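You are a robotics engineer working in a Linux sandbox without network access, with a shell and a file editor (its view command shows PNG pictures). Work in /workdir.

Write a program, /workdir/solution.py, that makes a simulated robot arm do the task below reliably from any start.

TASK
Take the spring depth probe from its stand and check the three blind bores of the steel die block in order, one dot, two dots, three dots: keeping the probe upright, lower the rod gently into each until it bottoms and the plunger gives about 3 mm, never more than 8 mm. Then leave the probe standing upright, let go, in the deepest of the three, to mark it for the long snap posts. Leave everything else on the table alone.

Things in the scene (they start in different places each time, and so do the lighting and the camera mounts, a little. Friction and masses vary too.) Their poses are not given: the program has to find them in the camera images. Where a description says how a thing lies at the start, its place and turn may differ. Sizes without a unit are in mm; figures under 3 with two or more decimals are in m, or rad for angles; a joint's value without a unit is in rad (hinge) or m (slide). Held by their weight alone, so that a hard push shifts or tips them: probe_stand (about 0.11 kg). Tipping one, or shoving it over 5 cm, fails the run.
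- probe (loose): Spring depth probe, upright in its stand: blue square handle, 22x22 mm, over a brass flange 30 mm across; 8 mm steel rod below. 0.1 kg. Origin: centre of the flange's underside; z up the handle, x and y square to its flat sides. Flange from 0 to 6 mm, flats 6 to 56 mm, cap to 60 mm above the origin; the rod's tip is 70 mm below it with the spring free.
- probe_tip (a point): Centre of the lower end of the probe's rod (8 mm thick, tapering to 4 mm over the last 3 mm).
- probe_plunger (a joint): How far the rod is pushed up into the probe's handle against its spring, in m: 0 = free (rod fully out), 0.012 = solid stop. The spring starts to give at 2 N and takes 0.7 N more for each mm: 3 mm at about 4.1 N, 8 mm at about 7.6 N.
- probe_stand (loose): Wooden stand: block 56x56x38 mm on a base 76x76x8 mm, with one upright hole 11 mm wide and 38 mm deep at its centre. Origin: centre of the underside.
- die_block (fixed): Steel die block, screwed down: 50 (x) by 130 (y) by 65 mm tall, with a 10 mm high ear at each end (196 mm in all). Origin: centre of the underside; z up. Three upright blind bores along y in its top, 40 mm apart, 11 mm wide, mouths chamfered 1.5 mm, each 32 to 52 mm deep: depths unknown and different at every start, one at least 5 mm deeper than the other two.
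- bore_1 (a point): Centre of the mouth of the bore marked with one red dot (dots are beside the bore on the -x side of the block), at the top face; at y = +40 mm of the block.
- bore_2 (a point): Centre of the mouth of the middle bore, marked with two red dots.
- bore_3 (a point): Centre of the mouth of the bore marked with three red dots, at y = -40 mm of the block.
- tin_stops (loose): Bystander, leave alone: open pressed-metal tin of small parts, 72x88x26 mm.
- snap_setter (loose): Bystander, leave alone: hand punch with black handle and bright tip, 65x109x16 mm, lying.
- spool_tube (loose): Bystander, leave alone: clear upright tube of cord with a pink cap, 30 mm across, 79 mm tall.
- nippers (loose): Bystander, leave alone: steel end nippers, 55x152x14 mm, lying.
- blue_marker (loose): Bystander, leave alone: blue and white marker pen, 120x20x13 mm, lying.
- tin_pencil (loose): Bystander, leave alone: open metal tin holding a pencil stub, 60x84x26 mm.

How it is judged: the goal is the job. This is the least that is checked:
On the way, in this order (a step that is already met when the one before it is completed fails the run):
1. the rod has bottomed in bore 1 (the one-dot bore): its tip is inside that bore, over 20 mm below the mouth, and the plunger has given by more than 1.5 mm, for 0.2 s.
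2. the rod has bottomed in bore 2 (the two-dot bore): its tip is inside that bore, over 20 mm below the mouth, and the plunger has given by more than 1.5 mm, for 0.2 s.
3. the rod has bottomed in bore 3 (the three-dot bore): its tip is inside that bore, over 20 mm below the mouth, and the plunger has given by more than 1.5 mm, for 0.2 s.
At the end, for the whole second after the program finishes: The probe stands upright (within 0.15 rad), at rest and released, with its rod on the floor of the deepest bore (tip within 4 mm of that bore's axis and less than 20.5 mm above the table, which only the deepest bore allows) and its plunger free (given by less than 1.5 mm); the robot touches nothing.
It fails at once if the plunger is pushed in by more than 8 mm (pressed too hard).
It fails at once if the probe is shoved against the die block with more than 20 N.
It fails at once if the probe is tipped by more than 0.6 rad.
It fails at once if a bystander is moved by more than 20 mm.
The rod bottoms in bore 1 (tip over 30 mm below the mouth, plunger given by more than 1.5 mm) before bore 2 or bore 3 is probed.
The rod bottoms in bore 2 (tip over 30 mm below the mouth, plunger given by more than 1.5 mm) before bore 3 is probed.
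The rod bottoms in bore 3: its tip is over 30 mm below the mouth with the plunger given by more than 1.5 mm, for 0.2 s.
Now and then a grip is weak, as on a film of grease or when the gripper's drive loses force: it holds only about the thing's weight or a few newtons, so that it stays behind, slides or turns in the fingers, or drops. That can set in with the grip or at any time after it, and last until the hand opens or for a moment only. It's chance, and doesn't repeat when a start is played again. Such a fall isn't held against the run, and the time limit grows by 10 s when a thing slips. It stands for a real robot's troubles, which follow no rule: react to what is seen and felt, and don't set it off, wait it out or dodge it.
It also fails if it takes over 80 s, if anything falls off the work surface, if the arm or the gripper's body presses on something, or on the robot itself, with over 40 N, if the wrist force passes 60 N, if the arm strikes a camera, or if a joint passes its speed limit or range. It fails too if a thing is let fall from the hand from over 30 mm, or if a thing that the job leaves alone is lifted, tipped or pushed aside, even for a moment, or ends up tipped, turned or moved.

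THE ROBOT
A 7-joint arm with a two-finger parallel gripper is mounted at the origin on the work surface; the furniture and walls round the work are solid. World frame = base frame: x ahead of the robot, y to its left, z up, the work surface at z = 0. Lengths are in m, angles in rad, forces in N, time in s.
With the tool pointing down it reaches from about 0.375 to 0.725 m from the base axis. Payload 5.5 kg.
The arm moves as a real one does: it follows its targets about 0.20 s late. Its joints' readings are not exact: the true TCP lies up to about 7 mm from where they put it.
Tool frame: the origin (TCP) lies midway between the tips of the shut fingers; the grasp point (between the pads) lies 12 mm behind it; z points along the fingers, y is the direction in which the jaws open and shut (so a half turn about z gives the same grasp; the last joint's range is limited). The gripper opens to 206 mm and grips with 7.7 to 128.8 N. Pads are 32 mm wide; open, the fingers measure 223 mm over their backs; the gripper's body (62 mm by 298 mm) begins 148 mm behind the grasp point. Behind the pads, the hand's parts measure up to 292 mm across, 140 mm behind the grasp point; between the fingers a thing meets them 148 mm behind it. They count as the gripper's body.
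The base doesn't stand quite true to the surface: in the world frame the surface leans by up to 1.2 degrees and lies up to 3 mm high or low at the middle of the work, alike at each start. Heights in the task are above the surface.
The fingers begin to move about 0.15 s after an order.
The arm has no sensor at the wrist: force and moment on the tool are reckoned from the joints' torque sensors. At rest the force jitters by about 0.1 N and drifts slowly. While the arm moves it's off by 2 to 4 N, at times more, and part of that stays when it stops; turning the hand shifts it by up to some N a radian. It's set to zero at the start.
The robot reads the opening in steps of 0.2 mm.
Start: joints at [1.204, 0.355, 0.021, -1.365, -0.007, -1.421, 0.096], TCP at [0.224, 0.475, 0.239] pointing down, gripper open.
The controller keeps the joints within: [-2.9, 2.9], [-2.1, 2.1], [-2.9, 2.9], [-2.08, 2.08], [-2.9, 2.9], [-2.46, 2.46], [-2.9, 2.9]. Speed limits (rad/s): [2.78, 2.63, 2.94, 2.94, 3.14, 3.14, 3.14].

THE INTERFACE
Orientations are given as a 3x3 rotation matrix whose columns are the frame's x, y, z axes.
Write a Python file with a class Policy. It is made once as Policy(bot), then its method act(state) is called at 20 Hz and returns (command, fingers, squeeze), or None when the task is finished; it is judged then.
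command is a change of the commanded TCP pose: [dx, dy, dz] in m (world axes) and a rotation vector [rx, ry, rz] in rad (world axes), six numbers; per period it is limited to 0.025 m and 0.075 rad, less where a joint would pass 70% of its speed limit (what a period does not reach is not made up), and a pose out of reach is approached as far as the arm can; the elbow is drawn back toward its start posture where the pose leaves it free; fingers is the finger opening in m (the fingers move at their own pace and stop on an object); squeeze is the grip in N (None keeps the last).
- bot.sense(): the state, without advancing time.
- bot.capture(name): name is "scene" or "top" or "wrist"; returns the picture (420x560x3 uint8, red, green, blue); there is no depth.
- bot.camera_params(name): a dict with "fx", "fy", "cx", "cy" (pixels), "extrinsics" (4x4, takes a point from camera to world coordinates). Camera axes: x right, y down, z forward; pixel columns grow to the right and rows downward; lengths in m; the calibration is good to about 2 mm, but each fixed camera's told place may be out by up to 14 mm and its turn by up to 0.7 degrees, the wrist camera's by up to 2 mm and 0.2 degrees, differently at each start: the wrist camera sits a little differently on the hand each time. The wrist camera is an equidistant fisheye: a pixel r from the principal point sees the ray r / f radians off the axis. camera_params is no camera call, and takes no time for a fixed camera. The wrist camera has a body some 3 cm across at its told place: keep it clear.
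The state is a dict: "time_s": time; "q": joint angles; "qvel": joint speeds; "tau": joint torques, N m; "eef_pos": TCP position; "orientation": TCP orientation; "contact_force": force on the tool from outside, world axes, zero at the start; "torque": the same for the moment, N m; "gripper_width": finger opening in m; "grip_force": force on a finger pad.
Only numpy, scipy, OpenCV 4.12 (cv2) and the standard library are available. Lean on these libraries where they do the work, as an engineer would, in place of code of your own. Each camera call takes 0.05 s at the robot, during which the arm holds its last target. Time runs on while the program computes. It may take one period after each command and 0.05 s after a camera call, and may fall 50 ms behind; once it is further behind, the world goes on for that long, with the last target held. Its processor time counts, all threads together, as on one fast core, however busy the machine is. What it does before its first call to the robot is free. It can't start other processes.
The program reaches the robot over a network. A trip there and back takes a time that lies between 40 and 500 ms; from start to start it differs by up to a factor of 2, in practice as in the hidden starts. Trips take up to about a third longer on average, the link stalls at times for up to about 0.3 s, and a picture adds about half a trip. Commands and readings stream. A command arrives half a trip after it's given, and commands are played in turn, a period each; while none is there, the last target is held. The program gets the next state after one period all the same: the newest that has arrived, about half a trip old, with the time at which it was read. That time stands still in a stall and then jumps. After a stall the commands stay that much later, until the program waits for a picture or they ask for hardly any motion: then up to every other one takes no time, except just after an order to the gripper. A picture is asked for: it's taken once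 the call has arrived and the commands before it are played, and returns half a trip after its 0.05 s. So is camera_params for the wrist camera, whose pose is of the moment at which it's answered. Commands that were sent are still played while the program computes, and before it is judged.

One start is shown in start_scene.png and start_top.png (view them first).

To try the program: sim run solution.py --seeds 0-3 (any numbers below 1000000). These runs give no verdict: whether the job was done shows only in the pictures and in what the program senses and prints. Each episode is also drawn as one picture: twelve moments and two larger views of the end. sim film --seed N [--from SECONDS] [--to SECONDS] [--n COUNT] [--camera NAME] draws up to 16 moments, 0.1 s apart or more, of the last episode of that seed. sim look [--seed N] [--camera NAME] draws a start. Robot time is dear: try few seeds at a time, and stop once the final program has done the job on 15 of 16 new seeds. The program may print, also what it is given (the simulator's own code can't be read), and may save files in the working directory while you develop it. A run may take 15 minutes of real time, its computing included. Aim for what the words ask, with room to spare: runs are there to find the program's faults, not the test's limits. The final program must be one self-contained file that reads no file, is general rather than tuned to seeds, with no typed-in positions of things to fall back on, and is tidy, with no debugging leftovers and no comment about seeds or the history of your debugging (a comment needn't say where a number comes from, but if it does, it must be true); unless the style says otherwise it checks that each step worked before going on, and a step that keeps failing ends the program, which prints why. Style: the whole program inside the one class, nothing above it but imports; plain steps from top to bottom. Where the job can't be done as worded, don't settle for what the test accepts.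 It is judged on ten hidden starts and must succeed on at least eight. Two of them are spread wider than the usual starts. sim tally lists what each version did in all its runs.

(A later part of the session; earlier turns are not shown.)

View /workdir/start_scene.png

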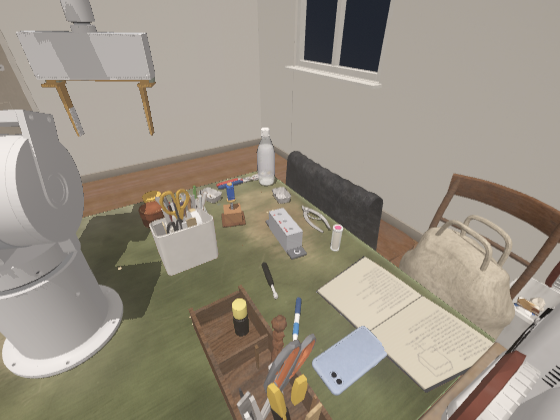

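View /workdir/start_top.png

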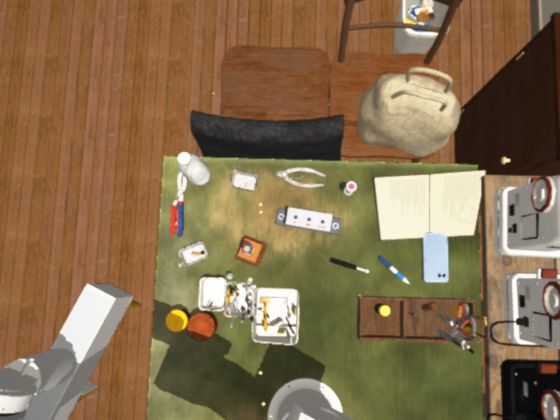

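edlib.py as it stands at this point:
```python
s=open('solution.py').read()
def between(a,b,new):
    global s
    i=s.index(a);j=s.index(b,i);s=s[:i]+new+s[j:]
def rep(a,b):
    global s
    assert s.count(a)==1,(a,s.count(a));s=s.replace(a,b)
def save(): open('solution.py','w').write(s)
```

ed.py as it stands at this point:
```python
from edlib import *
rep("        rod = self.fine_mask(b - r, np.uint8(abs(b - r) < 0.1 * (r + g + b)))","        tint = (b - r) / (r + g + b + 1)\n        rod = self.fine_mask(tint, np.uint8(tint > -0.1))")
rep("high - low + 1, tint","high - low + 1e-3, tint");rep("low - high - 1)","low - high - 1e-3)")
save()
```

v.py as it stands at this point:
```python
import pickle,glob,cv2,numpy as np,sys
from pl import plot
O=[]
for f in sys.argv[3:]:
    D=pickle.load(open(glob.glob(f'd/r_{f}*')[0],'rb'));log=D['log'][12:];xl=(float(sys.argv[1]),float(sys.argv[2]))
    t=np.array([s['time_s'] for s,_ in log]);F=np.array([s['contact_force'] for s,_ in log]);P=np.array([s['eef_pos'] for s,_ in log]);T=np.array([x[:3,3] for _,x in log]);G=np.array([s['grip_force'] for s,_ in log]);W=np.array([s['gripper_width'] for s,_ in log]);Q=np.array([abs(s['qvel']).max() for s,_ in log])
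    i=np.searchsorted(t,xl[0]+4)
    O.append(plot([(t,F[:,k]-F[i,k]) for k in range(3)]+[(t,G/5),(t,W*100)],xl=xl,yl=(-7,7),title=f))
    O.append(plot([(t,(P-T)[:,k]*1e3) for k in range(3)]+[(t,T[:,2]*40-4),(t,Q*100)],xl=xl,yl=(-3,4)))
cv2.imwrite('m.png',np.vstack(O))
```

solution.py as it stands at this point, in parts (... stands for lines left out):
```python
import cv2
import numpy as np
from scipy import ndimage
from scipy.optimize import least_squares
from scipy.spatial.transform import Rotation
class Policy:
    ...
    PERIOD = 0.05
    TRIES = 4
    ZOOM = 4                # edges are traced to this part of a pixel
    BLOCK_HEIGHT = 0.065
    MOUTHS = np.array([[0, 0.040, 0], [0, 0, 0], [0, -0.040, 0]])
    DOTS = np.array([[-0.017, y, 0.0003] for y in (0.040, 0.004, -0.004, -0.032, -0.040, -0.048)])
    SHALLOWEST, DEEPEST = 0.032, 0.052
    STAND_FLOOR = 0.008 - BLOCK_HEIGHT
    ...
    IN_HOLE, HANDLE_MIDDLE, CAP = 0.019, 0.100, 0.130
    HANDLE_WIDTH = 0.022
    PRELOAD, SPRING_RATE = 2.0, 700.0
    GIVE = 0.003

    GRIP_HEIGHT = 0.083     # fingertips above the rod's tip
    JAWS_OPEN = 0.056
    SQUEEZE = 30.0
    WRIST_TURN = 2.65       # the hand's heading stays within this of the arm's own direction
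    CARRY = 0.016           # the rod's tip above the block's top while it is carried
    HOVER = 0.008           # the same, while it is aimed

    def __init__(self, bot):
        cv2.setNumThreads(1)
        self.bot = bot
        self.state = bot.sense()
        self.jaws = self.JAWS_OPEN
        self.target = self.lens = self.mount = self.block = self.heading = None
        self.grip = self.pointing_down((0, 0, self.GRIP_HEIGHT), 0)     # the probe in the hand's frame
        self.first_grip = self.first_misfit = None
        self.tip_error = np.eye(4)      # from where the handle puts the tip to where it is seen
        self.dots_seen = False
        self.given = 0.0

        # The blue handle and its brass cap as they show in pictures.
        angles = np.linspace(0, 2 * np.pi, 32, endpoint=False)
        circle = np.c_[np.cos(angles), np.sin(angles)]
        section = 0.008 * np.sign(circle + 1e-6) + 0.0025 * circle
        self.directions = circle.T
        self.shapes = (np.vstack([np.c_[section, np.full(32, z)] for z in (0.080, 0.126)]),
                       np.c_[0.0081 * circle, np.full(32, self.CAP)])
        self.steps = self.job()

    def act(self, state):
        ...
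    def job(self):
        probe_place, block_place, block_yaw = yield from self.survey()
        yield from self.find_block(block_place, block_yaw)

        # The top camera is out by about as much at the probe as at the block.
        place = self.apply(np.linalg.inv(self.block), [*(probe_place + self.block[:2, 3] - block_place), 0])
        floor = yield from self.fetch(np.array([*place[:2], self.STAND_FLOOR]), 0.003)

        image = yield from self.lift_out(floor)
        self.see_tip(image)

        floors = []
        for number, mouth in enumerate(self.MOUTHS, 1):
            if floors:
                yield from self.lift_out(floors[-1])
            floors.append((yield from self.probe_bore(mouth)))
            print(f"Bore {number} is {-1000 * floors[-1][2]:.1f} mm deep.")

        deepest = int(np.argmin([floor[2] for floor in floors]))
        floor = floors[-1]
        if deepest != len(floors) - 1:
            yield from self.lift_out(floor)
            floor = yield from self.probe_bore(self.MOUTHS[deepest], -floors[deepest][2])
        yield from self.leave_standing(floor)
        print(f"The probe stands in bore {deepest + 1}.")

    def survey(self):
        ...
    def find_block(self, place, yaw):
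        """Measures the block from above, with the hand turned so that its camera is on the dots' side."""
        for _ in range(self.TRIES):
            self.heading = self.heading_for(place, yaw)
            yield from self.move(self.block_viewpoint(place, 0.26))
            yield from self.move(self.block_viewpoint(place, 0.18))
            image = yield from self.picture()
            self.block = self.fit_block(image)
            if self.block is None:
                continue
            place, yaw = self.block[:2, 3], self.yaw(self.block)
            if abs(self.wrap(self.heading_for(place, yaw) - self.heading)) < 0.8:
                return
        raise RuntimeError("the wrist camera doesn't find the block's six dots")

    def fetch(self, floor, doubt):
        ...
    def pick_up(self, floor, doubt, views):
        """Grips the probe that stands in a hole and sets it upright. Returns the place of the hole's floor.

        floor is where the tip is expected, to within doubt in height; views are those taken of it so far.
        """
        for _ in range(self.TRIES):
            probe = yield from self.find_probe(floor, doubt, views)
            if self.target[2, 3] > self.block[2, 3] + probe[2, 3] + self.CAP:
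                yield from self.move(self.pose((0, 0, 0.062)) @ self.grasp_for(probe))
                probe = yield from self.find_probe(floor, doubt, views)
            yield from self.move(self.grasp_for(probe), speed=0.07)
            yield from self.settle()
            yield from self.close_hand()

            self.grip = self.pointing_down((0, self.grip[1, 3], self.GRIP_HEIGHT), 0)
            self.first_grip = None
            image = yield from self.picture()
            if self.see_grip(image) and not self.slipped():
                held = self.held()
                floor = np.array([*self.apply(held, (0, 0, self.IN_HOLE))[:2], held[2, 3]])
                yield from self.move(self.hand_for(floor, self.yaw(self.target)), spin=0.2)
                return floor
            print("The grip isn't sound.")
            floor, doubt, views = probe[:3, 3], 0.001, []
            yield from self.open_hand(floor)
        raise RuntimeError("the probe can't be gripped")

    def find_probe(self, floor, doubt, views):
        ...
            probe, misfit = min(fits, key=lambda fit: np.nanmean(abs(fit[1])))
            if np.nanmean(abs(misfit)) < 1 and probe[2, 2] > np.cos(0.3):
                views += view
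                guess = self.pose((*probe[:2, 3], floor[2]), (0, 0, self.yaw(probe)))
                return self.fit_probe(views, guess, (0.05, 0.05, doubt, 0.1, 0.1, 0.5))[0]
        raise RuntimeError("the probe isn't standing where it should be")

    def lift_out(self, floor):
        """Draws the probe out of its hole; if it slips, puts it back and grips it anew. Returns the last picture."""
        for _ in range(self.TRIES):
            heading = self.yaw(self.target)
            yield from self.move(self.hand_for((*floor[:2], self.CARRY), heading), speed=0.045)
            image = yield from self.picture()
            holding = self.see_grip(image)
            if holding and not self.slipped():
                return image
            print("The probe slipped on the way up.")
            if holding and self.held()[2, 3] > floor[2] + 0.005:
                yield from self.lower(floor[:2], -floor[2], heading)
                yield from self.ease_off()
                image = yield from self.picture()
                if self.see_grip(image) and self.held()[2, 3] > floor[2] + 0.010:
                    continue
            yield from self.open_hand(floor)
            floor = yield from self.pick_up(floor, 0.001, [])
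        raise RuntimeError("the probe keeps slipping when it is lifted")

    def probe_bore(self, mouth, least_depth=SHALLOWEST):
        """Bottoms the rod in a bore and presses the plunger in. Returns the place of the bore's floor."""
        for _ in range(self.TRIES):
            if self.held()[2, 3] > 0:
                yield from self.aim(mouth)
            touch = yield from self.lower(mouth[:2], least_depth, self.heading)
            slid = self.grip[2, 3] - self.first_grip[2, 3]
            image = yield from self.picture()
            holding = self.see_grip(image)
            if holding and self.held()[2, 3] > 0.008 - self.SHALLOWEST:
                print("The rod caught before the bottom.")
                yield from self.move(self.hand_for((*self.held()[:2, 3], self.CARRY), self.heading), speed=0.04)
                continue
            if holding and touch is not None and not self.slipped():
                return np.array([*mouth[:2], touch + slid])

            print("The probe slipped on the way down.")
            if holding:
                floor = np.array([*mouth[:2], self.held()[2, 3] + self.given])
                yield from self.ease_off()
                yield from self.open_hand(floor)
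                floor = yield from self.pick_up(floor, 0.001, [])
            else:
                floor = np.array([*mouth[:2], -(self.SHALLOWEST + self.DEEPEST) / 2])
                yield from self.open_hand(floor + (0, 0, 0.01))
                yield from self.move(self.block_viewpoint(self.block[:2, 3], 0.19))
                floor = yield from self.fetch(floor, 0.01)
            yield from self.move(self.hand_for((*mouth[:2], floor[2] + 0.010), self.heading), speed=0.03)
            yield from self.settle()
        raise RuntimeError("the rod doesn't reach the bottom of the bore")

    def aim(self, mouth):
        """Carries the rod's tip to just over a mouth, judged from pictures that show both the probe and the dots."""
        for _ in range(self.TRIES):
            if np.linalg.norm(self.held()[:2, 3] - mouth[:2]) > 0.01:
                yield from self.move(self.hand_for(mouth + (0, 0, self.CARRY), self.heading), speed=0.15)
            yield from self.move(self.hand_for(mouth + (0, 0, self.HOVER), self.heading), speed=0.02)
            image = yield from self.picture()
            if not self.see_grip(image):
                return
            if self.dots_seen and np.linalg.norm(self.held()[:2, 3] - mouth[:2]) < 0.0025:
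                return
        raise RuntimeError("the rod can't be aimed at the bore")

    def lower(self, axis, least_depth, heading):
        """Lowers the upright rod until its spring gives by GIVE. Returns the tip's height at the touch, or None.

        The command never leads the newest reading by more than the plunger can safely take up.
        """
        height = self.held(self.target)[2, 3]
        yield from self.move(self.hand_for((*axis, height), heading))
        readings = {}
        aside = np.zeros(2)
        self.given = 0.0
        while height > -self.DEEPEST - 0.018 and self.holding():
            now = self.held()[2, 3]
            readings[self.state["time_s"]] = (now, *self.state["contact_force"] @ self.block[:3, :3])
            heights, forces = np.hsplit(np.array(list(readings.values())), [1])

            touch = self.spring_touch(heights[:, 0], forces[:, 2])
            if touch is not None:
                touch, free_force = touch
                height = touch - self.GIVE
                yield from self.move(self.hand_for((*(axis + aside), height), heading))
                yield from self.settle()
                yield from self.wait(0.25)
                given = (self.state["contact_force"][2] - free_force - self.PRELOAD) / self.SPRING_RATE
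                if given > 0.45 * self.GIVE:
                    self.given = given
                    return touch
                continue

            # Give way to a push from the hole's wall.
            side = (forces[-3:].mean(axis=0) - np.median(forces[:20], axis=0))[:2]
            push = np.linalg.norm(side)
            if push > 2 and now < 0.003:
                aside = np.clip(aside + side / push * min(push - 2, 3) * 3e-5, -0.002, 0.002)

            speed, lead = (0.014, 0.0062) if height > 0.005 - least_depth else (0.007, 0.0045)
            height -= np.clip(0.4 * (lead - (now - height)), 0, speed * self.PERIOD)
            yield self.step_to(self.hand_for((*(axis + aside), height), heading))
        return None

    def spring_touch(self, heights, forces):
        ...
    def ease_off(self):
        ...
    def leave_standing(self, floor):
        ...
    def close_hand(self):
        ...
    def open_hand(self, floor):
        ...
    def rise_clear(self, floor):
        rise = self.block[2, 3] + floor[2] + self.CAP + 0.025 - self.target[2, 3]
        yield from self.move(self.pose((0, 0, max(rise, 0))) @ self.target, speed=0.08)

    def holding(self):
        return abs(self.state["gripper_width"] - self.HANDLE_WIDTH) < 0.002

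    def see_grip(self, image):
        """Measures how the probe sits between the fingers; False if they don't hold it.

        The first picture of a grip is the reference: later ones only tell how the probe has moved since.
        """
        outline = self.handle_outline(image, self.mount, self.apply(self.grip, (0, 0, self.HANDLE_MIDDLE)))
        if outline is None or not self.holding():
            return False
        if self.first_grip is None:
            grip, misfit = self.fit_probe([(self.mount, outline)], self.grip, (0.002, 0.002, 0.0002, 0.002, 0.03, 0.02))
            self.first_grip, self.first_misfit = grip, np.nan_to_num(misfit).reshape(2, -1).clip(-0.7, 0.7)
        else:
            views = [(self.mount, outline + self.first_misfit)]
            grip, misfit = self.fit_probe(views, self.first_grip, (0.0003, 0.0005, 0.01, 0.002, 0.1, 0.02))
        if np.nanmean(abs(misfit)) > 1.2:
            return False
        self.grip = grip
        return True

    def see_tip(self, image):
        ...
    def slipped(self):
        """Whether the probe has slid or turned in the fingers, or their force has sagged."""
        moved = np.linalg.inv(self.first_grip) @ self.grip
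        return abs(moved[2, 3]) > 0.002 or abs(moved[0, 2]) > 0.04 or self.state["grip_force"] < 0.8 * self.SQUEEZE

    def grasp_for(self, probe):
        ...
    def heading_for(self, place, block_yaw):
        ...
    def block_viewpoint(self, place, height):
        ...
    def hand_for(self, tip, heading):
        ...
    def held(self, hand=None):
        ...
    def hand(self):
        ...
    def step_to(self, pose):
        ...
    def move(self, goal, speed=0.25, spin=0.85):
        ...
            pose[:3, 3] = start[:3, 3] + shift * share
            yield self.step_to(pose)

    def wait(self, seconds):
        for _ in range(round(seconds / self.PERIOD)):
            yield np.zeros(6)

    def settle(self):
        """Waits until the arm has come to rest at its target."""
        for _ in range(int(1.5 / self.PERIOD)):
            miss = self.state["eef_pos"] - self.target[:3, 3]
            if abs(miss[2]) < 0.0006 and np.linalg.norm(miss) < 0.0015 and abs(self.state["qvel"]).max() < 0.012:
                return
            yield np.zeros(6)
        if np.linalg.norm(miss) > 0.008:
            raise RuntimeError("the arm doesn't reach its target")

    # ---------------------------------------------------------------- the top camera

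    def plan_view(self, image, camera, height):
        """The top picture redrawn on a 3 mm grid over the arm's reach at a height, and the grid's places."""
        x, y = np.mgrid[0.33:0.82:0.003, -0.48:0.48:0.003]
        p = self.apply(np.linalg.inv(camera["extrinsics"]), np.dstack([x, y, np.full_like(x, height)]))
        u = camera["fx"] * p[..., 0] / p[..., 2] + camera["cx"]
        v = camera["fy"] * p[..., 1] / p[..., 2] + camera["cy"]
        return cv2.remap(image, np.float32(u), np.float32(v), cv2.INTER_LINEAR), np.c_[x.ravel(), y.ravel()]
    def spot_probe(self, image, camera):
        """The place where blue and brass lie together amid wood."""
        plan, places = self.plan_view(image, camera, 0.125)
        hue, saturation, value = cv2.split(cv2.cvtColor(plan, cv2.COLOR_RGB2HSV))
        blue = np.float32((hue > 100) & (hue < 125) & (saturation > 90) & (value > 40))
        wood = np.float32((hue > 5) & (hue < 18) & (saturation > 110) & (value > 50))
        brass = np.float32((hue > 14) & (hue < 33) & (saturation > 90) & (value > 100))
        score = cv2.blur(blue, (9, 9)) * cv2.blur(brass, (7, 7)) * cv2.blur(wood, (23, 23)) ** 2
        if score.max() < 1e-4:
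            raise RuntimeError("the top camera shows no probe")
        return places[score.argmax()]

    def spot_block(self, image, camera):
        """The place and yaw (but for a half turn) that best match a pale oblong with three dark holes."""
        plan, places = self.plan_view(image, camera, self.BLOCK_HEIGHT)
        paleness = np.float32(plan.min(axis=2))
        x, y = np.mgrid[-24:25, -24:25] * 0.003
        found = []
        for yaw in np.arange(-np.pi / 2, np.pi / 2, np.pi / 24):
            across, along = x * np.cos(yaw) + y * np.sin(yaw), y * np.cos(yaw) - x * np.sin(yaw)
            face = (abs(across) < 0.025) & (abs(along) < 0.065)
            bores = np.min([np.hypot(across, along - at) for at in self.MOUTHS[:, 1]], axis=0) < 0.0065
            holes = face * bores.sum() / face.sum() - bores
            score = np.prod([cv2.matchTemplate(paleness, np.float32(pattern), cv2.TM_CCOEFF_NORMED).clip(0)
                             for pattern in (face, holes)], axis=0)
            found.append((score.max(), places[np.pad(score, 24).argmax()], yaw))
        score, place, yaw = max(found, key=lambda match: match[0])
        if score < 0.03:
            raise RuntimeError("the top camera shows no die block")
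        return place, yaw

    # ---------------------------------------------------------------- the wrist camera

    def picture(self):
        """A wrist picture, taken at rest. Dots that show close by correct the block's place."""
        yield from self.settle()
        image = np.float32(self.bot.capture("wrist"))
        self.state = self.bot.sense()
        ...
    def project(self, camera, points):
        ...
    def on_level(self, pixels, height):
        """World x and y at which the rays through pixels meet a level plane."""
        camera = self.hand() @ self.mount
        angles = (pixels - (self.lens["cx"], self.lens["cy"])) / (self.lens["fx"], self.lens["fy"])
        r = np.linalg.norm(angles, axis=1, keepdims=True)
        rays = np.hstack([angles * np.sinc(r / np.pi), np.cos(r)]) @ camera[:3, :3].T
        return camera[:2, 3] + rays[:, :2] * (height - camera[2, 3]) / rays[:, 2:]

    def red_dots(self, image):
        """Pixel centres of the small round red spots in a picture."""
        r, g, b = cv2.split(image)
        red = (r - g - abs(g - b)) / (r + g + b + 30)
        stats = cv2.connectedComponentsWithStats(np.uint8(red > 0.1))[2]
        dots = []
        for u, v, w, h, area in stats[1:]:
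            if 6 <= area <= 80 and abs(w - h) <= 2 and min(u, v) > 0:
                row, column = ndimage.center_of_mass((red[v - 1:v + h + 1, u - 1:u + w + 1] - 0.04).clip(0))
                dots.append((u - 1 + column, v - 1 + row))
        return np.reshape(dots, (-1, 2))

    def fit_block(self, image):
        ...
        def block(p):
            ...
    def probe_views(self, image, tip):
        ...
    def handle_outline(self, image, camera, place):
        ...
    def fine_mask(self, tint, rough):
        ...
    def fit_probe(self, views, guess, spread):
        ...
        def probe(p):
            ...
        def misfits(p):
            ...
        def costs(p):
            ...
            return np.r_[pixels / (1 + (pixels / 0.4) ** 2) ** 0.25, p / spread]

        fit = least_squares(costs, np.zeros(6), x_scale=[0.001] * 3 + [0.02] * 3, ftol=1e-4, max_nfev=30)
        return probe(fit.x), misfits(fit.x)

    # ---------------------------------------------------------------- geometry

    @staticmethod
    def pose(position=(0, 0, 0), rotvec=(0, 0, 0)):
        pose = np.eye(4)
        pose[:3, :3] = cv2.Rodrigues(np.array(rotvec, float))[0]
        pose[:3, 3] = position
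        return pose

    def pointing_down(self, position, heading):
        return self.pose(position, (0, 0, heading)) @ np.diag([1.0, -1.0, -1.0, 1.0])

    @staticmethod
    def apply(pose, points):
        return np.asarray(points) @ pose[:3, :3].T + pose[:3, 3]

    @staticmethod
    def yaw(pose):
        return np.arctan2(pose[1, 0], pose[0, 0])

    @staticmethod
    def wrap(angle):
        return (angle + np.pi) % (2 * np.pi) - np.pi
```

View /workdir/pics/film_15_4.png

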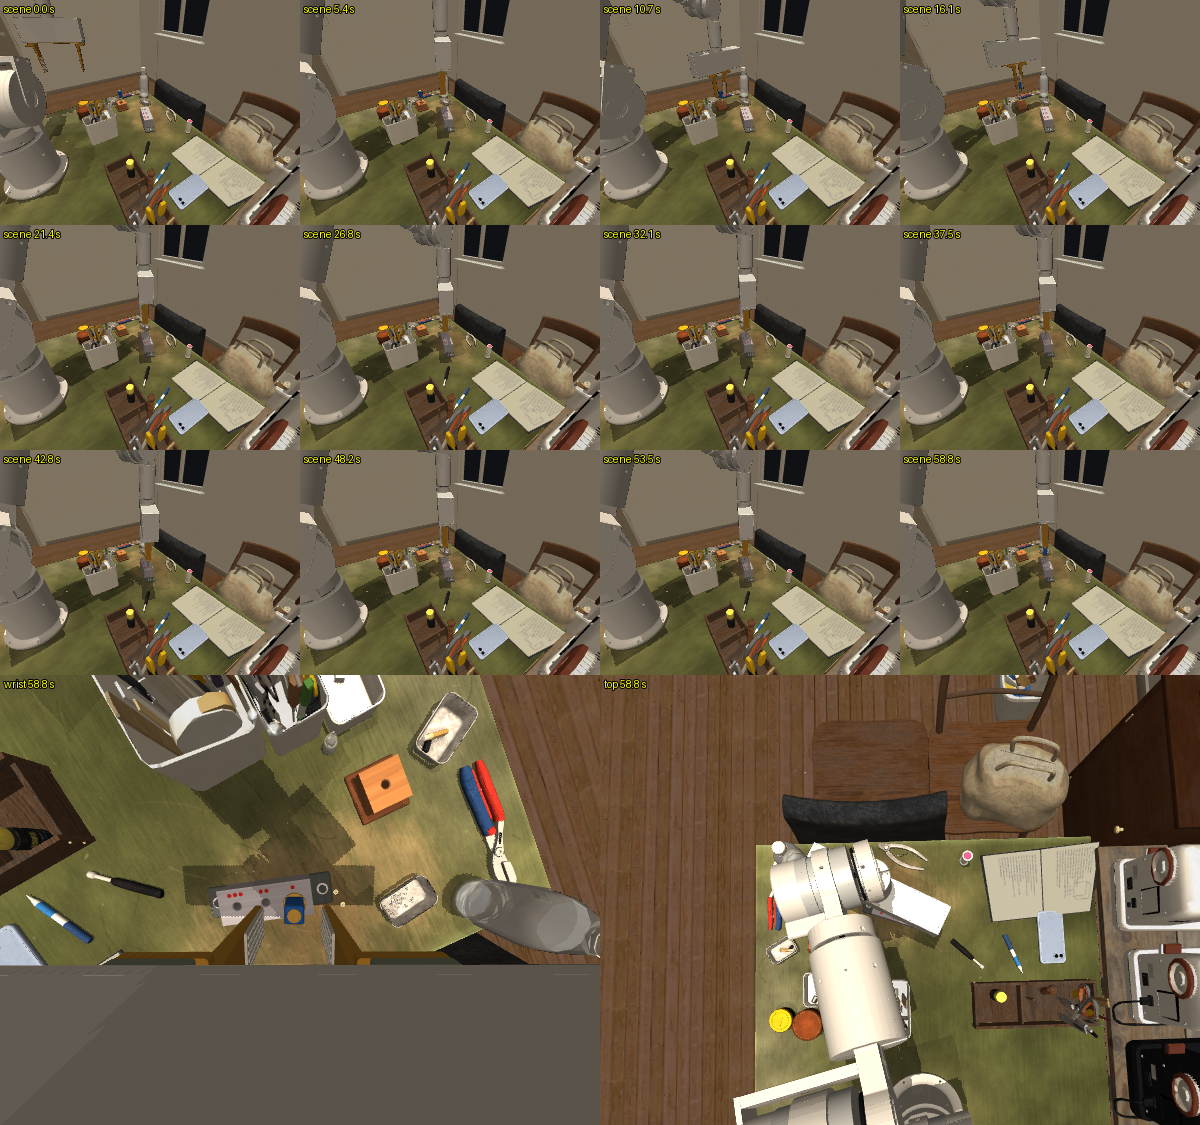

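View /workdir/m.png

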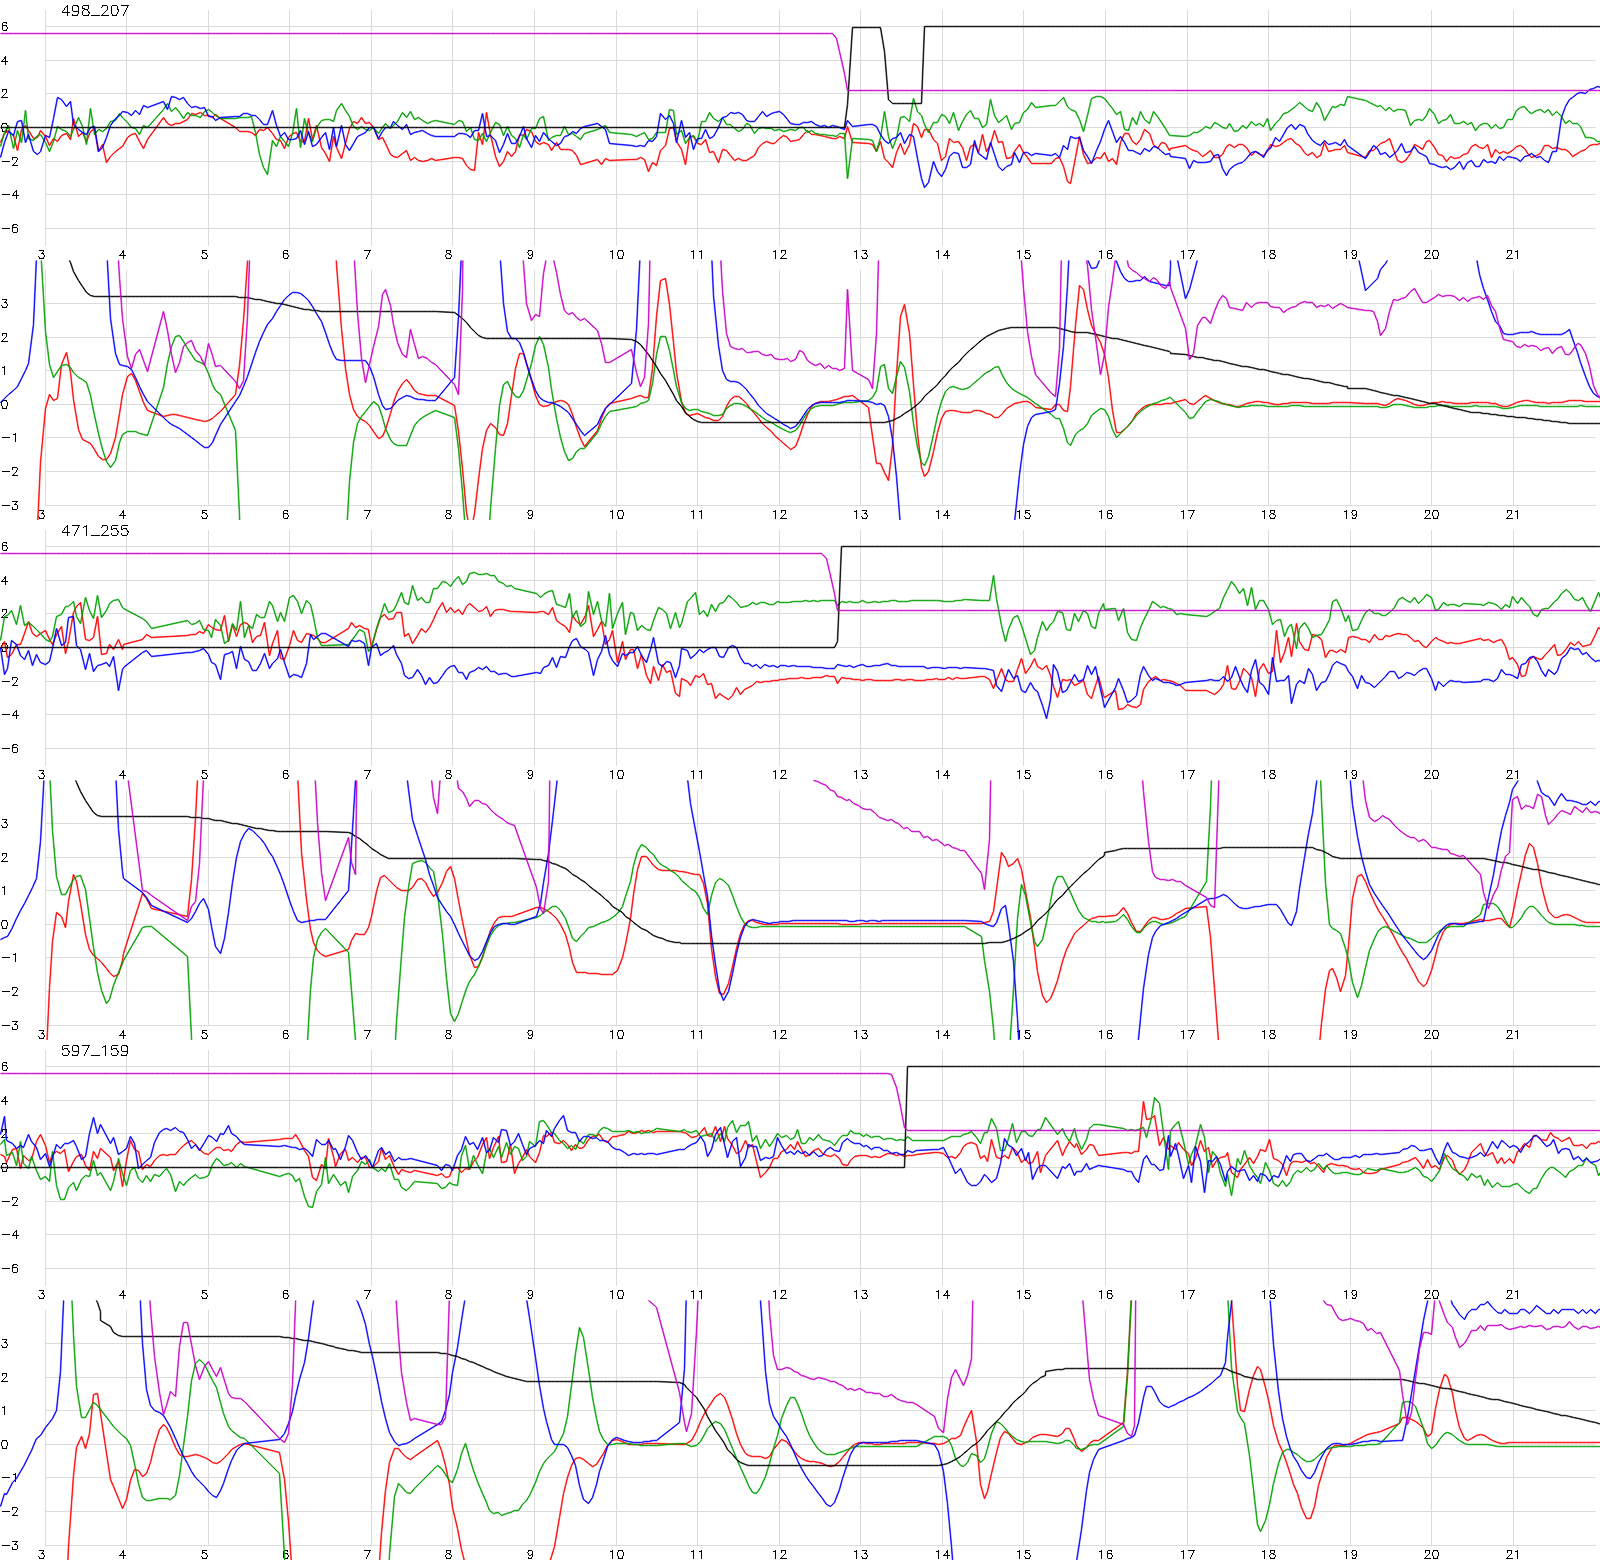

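```bash
cd /workdir; cat > ed.py <<'E'
from edlib import *
rep("(0.080, 0.126)","(0.081, 0.126)")
rep("(0.014, 0.0062)","(0.014, 0.0057)")
between("    def settle(self)","    # ---------------------------------------------------------------- the top",'''    def settle(self):
        """Waits until the hand has come to rest at its target."""
        for _ in range(int(1.5 / self.PERIOD)):
            before = self.state
            yield np.zeros(6)
            miss = self.state["eef_pos"] - self.target[:3, 3]
            travel = np.linalg.norm(self.state["eef_pos"] - before["eef_pos"])
            still = travel < 0.003 * (self.state["time_s"] - before["time_s"])
            if still and abs(miss[2]) < 0.0007 and np.linalg.norm(miss) < 0.0015:
                return
        if np.linalg.norm(miss) > 0.008 and still:
            raise RuntimeError("the arm doesn't reach its target")

''')
rep('''            yield from self.move(self.hand_for((*floor[:2], self.CARRY), heading), speed=0.045)
            image = yield from self.picture()
            holding = self.see_grip(image)
            if holding and not self.slipped():
                return image
''','''            sagged = False
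            for command in self.move(self.hand_for((*floor[:2], self.CARRY), heading), speed=0.045):
                yield command
                sagged = not self.firm()
                if sagged:
                    break
            image = yield from self.picture()
            holding = self.see_grip(image)
            if holding and not sagged and not self.slipped():
                return image
''')
rep(''' or self.state["grip_force"] < 0.8 * self.SQUEEZE''',''' or not self.firm()''')
rep("    def see_grip(",'''    def firm(self):
        return self.state["grip_force"] > 0.8 * self.SQUEEZE

    def see_grip(''')
between("        for _ in range(self.TRIES):\n            if np.linalg.norm(self.held()[:2, 3] - mouth","        raise RuntimeError(\"the rod can't be aimed",'''        yield from self.move(self.hand_for(mouth + (0, 0, self.CARRY), self.heading), speed=0.15)
        height = self.HOVER
        for _ in range(self.TRIES):
            yield from self.move(self.hand_for(mouth + (0, 0, height), self.heading), speed=0.02)
            image = yield from self.picture()
            if not self.see_grip(image):
                return
            tip = self.held()[:3, 3]
            if tip[2] < -0.005 or (self.dots_seen and np.linalg.norm(tip[:2] - mouth[:2]) < 0.0025):
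                return
            height = min(self.HOVER, tip[2] + 0.002)
''')
rep("""            before = self.state
            yield np.zeros(6)
""","""            before = self.state
            yield np.zeros(6)
""")
save()
E
python3 ed.py
for s in $(seq 100 129); do f=$(sim look --seed $s --camera top | awk '{print $2}'); cp $f d/top_$s.png; done
cat > v.py <<'E'
import pickle,glob,cv2,numpy as np
import solution
src=open('solution.py').read().replace("        if score.max() < 1e-4:","        self.sp=score\n        if score.max() < 1e-4:").replace("        if score < 0.03:","        self.sb=found\n        if score < 0.03:");exec(src)
class Bot:
    def sense(s): return None
P=Policy(Bot());cam=pickle.load(open(glob.glob('d/r_558*')[0],'rb'))['top'][1];T=[]
for f in sorted(glob.glob('d/top_*')):
    im=cv2.imread(f)[...,::-1].copy();p=P.spot_probe(im,cam);b,y=P.spot_block(im,cam)
    plan,pl=P.plan_view(im,cam,.1);sp=P.sp.ravel()
    print(f,'probe %.4f other %.4f'%(sp.max(),sp[np.linalg.norm(pl-p,axis=1)>.05].max()),'block %.2f other %.2f'%(max(x[0] for x in P.sb),max([x[0] for x in P.sb if np.linalg.norm(x[1]-b)>.03]+[0])),p.round(2),b.round(2),round(np.degrees(y)))
    for q in (p,b): cv2.circle(plan,(int((q[1]+.48)/.003),int((q[0]-.33)/.003)),14,(255,0,255))
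    T.append(plan[::-1,::-1,::-1])
cv2.imwrite('m.png',np.vstack([np.hstack(T[i:i+5]) for i in range(0,len(T),5)]))
E
python3 v.py
```

View /workdir/m.png

```text
d/top_100.png probe 0.0380 other 0.0008 block 0.13 other 0.05 [0.55 0.31] [0.5  0.15] -22
d/top_101.png probe 0.0356 other 0.0010 block 0.09 other 0.06 [0.59 0.18] [0.49 0.16] 0
d/top_102.png probe 0.0282 other 0.0002 block 0.11 other 0.07 [0.56 0.18] [ 0.52 -0.04] -7
d/top_103.png probe 0.0337 other 0.0003 block 0.09 other 0.07 [0.61 0.16] [0.45 0.05] 15
d/top_104.png probe 0.0639 other 0.0008 block 0.10 other 0.05 [0.54 0.22] [ 0.46 -0.04] -15
d/top_105.png probe 0.0255 other 0.0010 block 0.10 other 0.05 [0.58 0.21] [ 0.62 -0.01] 0
d/top_106.png probe 0.0676 other 0.0001 block 0.10 other 0.07 [0.52 0.25] [ 0.55 -0.  ] 0
d/top_107.png probe 0.0237 other 0.0006 block 0.09 other 0.07 [0.5  0.24] [ 0.47 -0.01] 15
d/top_108.png probe 0.0325 other 0.0002 block 0.12 other 0.06 [0.53 0.16] [ 0.56 -0.04] -7
d/top_109.png probe 0.0285 other 0.0004 block 0.08 other 0.07 [0.64 0.22] [ 0.54 -0.02] -7
d/top_110.png probe 0.0286 other 0.0004 block 0.10 other 0.05 [0.57 0.21] [0.61 0.04] 0
d/top_111.png probe 0.0656 other 0.0008 block 0.11 other 0.07 [0.58 0.27] [0.44 0.07] 8
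d/top_112.png probe 0.0390 other 0.0015 block 0.12 other 0.07 [0.52 0.25] [0.5  0.01] -22
d/top_113.png probe 0.0483 other 0.0006 block 0.07 other 0.06 [0.61 0.2 ] [0.74 0.03] -22
d/top_114.png probe 0.0367 other 0.0007 block 0.09 other 0.07 [0.44 0.38] [0.59 0.03] 8
d/top_115.png probe 0.0144 other 0.0010 block 0.12 other 0.06 [0.5  0.29] [0.62 0.12] 15
d/top_116.png probe 0.0158 other 0.0012 block 0.09 other 0.07 [0.51 0.22] [0.53 0.05] 15
d/top_117.png probe 0.0603 other 0.0013 block 0.09 other 0.06 [0.68 0.18] [ 0.68 -0.06] -7
d/top_118.png probe 0.0602 other 0.0004 block 0.10 other 0.05 [0.59 0.21] [0.65 0.02] -15
d/top_119.png probe 0.0323 other 0.0003 block 0.08 other 0.06 [0.57 0.28] [0.52 0.01] -15
d/top_120.png probe 0.0334 other 0.0005 block 0.08 other 0.05 [0.51 0.32] [ 0.61 -0.01] 0
d/top_121.png probe 0.0313 other 0.0006 block 0.11 other 0.07 [0.6  0.22] [0.51 0.06] 8
d/top_122.png probe 0.0268 other 0.0006 block 0.10 other 0.05 [0.61 0.24] [ 0.51 -0.06] -15
d/top_123.png probe 0.0219 other 0.0005 block 0.12 other 0.05 [0.55 0.32] [0.65 0.06] -15
d/top_124.png probe 0.0305 other 0.0038 block 0.09 other 0.07 [0.52 0.16] [ 0.49 -0.  ] 15
d/top_125.png probe 0.0237 other 0.0006 block 0.12 other 0.07 [0.63 0.23] [0.5  0.17] -15
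d/top_126.png probe 0.0436 other 0.0008 block 0.10 other 0.07 [0.5  0.33] [0.56 0.13] 23
d/top_127.png probe 0.0409 other 0.0004 block 0.08 other 0.07 [0.54 0.28] [ 0.56 -0.08] 15
d/top_128.png probe 0.0529 other 0.0006 block 0.09 other 0.07 [0.52 0.3 ] [ 0.57 -0.04] 0
d/top_129.png probe 0.0407 other 0.0009 block 0.12 other 0.07 [0.52 0.22] [ 0.54 -0.02] 15
```

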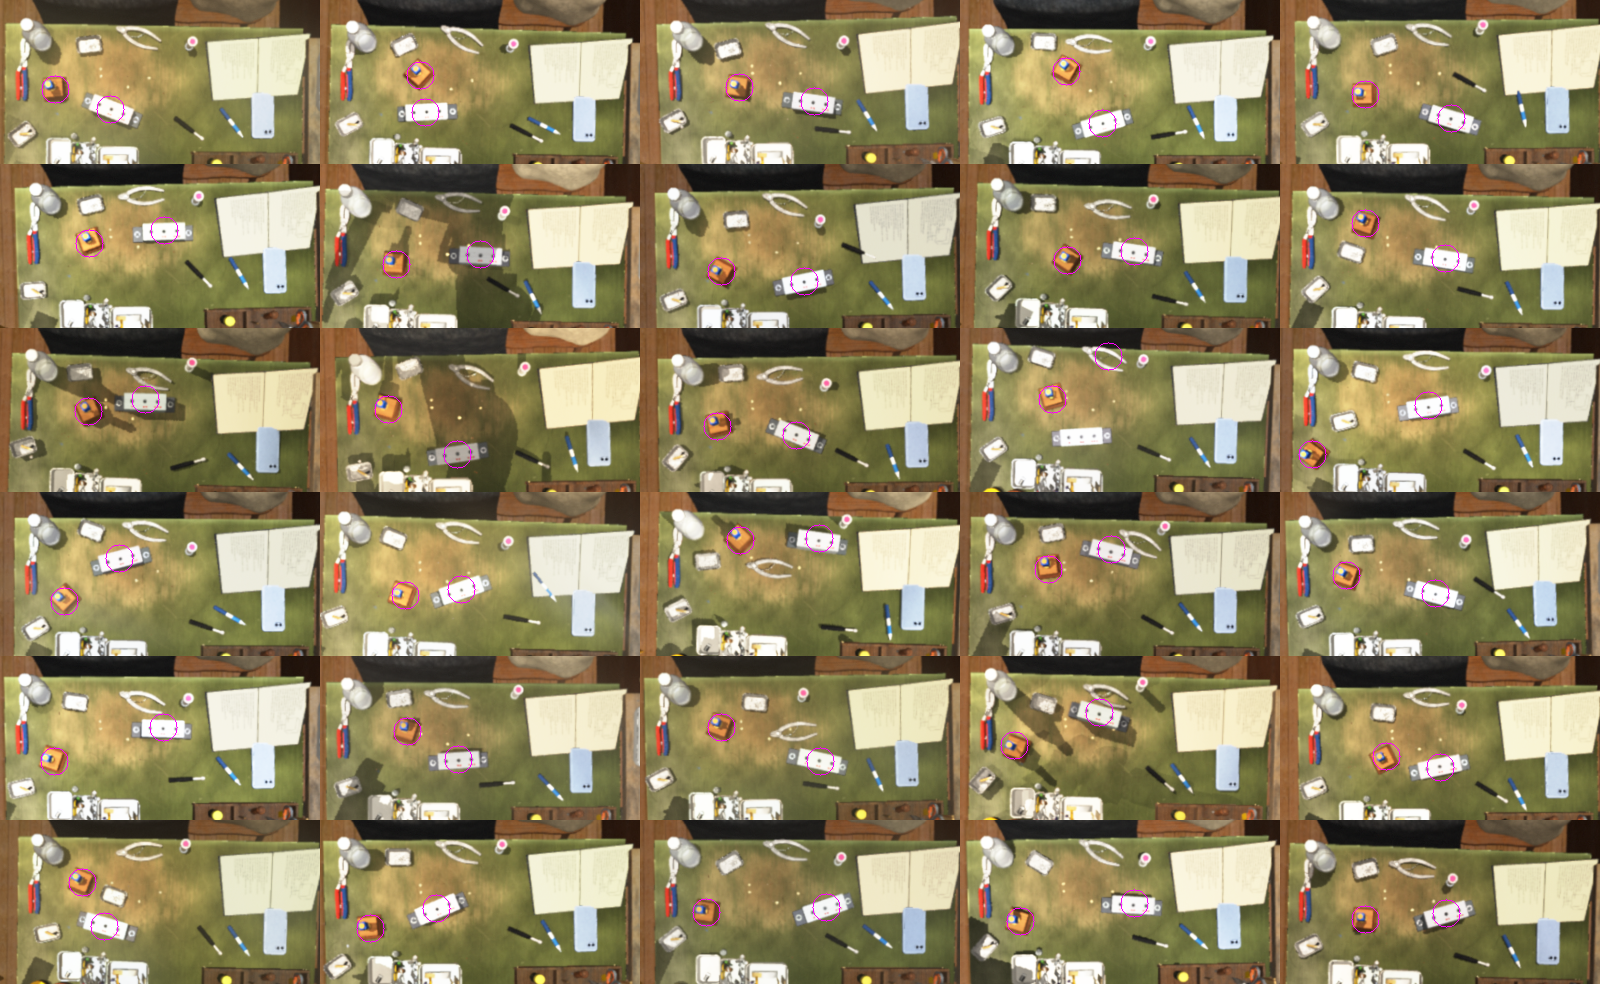

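```bash
cd /workdir; cat > ed.py <<'E'
from edlib import *
between("    def spot_block","    # ---------------------------------------------------------------- the wrist",'''    def spot_block(self, image, camera):
        """The place and yaw that best match a pale oblong with the pattern of red dots on it."""
        plan, places = self.plan_view(image, camera, self.BLOCK_HEIGHT)
        paleness = np.float32(plan.min(axis=2))
        redness = self.redness(np.float32(plan)).clip(0.01, 0.06)
        x, y = np.mgrid[-24:25, -24:25] * 0.003
        found = []
        for yaw in np.arange(-np.pi, np.pi, np.pi / 20):
            across, along = x * np.cos(yaw) + y * np.sin(yaw), y * np.cos(yaw) - x * np.sin(yaw)
            face = (abs(across) < 0.025) & (abs(along) < 0.065)
            dots = sum(np.exp(-((across - a) ** 2 + (along - b) ** 2) / 0.004 ** 2) for a, b, _ in self.DOTS)
            score = np.prod([cv2.matchTemplate(layer, np.float32(pattern), cv2.TM_CCOEFF_NORMED).clip(0)
                             for layer, pattern in ((paleness, face), (redness, dots))], axis=0)
            found.append((score.max(), places[np.pad(score, 24).argmax()], yaw))
        score, place, yaw = max(found, key=lambda match: match[0])
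        if score < 0.1:
            raise RuntimeError("the top camera shows no die block")
        return place, yaw

''')
rep('''    def red_dots(self, image):
        """Pixel centres of the small round red spots in a picture."""
        r, g, b = cv2.split(image)
        red = (r - g - abs(g - b)) / (r + g + b + 30)
''','''    @staticmethod
    def redness(image):
        r, g, b = cv2.split(image)
        return (r - g - abs(g - b)) / (r + g + b + 30)

    def red_dots(self, image):
        """Pixel centres of the small round red spots in a picture."""
        red = self.redness(image)
''')
rep("image = yield from self.lift_out(floor)","image = yield from self.lift_out(floor, self.CARRY)")
rep("self.lift_out(floors[-1])","self.lift_out(floors[-1], self.HOP)")
rep("            yield from self.lift_out(floor)\n","            yield from self.lift_out(floor, self.HOP)\n")
rep("def lift_out(self, floor):","def lift_out(self, floor, height):")
rep("self.hand_for((*floor[:2], self.CARRY), heading)","self.hand_for((*floor[:2], height), heading)")
rep("(*self.held()[:2, 3], self.CARRY)","(*self.held()[:2, 3], self.HOP)")
rep("        yield from self.move(self.hand_for(mouth + (0, 0, self.CARRY), self.heading), speed=0.15)\n","        height = self.held(self.target)[2, 3]\n        yield from self.move(self.hand_for(mouth + (0, 0, height), self.heading), speed=0.15)\n")
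rep('''    CARRY = 0.016           # the rod's tip above the block's top while it is carried
    HOVER = 0.008           # the same, while it is aimed
''','''    CARRY = 0.025           # the rod's tip above the block's top, on the way from the stand
    HOP = 0.015             # the same, from bore to bore
    HOVER = 0.008           # the same, while it is aimed
''')
save()
E
python3 ed.py; sed -i 's/score < 0.03/score < 0.1/g' v.py; time python3 v.py
```

```text
d/top_100.png probe 0.0380 other 0.0008 block 0.41 other 0.18 [0.55 0.31] [0.49 0.15] -18
d/top_101.png probe 0.0356 other 0.0010 block 0.26 other 0.14 [0.59 0.18] [0.48 0.21] 9
d/top_102.png probe 0.0282 other 0.0002 block 0.85 other 0.18 [0.56 0.18] [ 0.52 -0.04] -9
d/top_103.png probe 0.0337 other 0.0003 block 0.48 other 0.21 [0.61 0.16] [0.45 0.05] 18
d/top_104.png probe 0.0639 other 0.0008 block 0.74 other 0.20 [0.54 0.22] [ 0.46 -0.04] -18
d/top_105.png probe 0.0255 other 0.0010 block 0.50 other 0.27 [0.58 0.21] [ 0.62 -0.01] 0
d/top_106.png probe 0.0676 other 0.0001 block 0.76 other 0.30 [0.52 0.25] [ 0.55 -0.  ] 0
d/top_107.png probe 0.0237 other 0.0006 block 0.69 other 0.20 [0.5  0.24] [ 0.47 -0.01] 9
d/top_108.png probe 0.0325 other 0.0002 block 0.83 other 0.21 [0.53 0.16] [ 0.56 -0.04] -9
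d/top_109.png probe 0.0285 other 0.0004 block 0.69 other 0.23 [0.64 0.22] [ 0.54 -0.02] -9
d/top_110.png probe 0.0286 other 0.0004 block 0.69 other 0.23 [0.57 0.21] [0.61 0.04] 0
d/top_111.png probe 0.0656 other 0.0008 block 0.87 other 0.21 [0.58 0.27] [0.44 0.07] 9
d/top_112.png probe 0.0390 other 0.0015 block 0.71 other 0.18 [0.52 0.25] [0.5  0.01] -18
d/top_113.png probe 0.0483 other 0.0006 block 0.58 other 0.15 [0.61 0.2 ] [0.5  0.11] 0
d/top_114.png probe 0.0367 other 0.0007 block 0.73 other 0.21 [0.44 0.38] [0.59 0.03] 9
d/top_115.png probe 0.0144 other 0.0010 block 0.70 other 0.20 [0.5  0.29] [0.62 0.12] 18
d/top_116.png probe 0.0158 other 0.0012 block 0.45 other 0.28 [0.51 0.22] [0.53 0.05] 18
d/top_117.png probe 0.0603 other 0.0013 block 0.72 other 0.16 [0.68 0.18] [ 0.68 -0.06] -9
d/top_118.png probe 0.0602 other 0.0004 block 0.67 other 0.22 [0.59 0.21] [0.65 0.02] -18
d/top_119.png probe 0.0323 other 0.0003 block 0.47 other 0.19 [0.57 0.28] [0.52 0.01] -18
d/top_120.png probe 0.0334 other 0.0005 block 0.57 other 0.28 [0.51 0.32] [ 0.61 -0.01] 0
d/top_121.png probe 0.0313 other 0.0006 block 0.64 other 0.20 [0.6  0.22] [0.51 0.06] 9
d/top_122.png probe 0.0268 other 0.0006 block 0.49 other 0.16 [0.61 0.24] [ 0.51 -0.06] -9
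d/top_123.png probe 0.0219 other 0.0005 block 0.66 other 0.23 [0.55 0.32] [0.65 0.06] -18
d/top_124.png probe 0.0305 other 0.0038 block 0.69 other 0.23 [0.52 0.16] [ 0.49 -0.  ] 9
d/top_125.png probe 0.0237 other 0.0006 block 0.58 other 0.24 [0.63 0.23] [0.51 0.17] -18
d/top_126.png probe 0.0436 other 0.0008 block 0.57 other 0.23 [0.5  0.33] [0.56 0.13] 27
d/top_127.png probe 0.0409 other 0.0004 block 0.79 other 0.17 [0.54 0.28] [ 0.56 -0.08] 18
d/top_128.png probe 0.0529 other 0.0006 block 0.68 other 0.17 [0.52 0.3 ] [ 0.57 -0.04] 0
d/top_129.png probe 0.0407 other 0.0009 block 0.81 other 0.20 [0.52 0.22] [ 0.54 -0.02] 18

real	0m3.215s
user	0m3.192s
sys	0m0.133s
```

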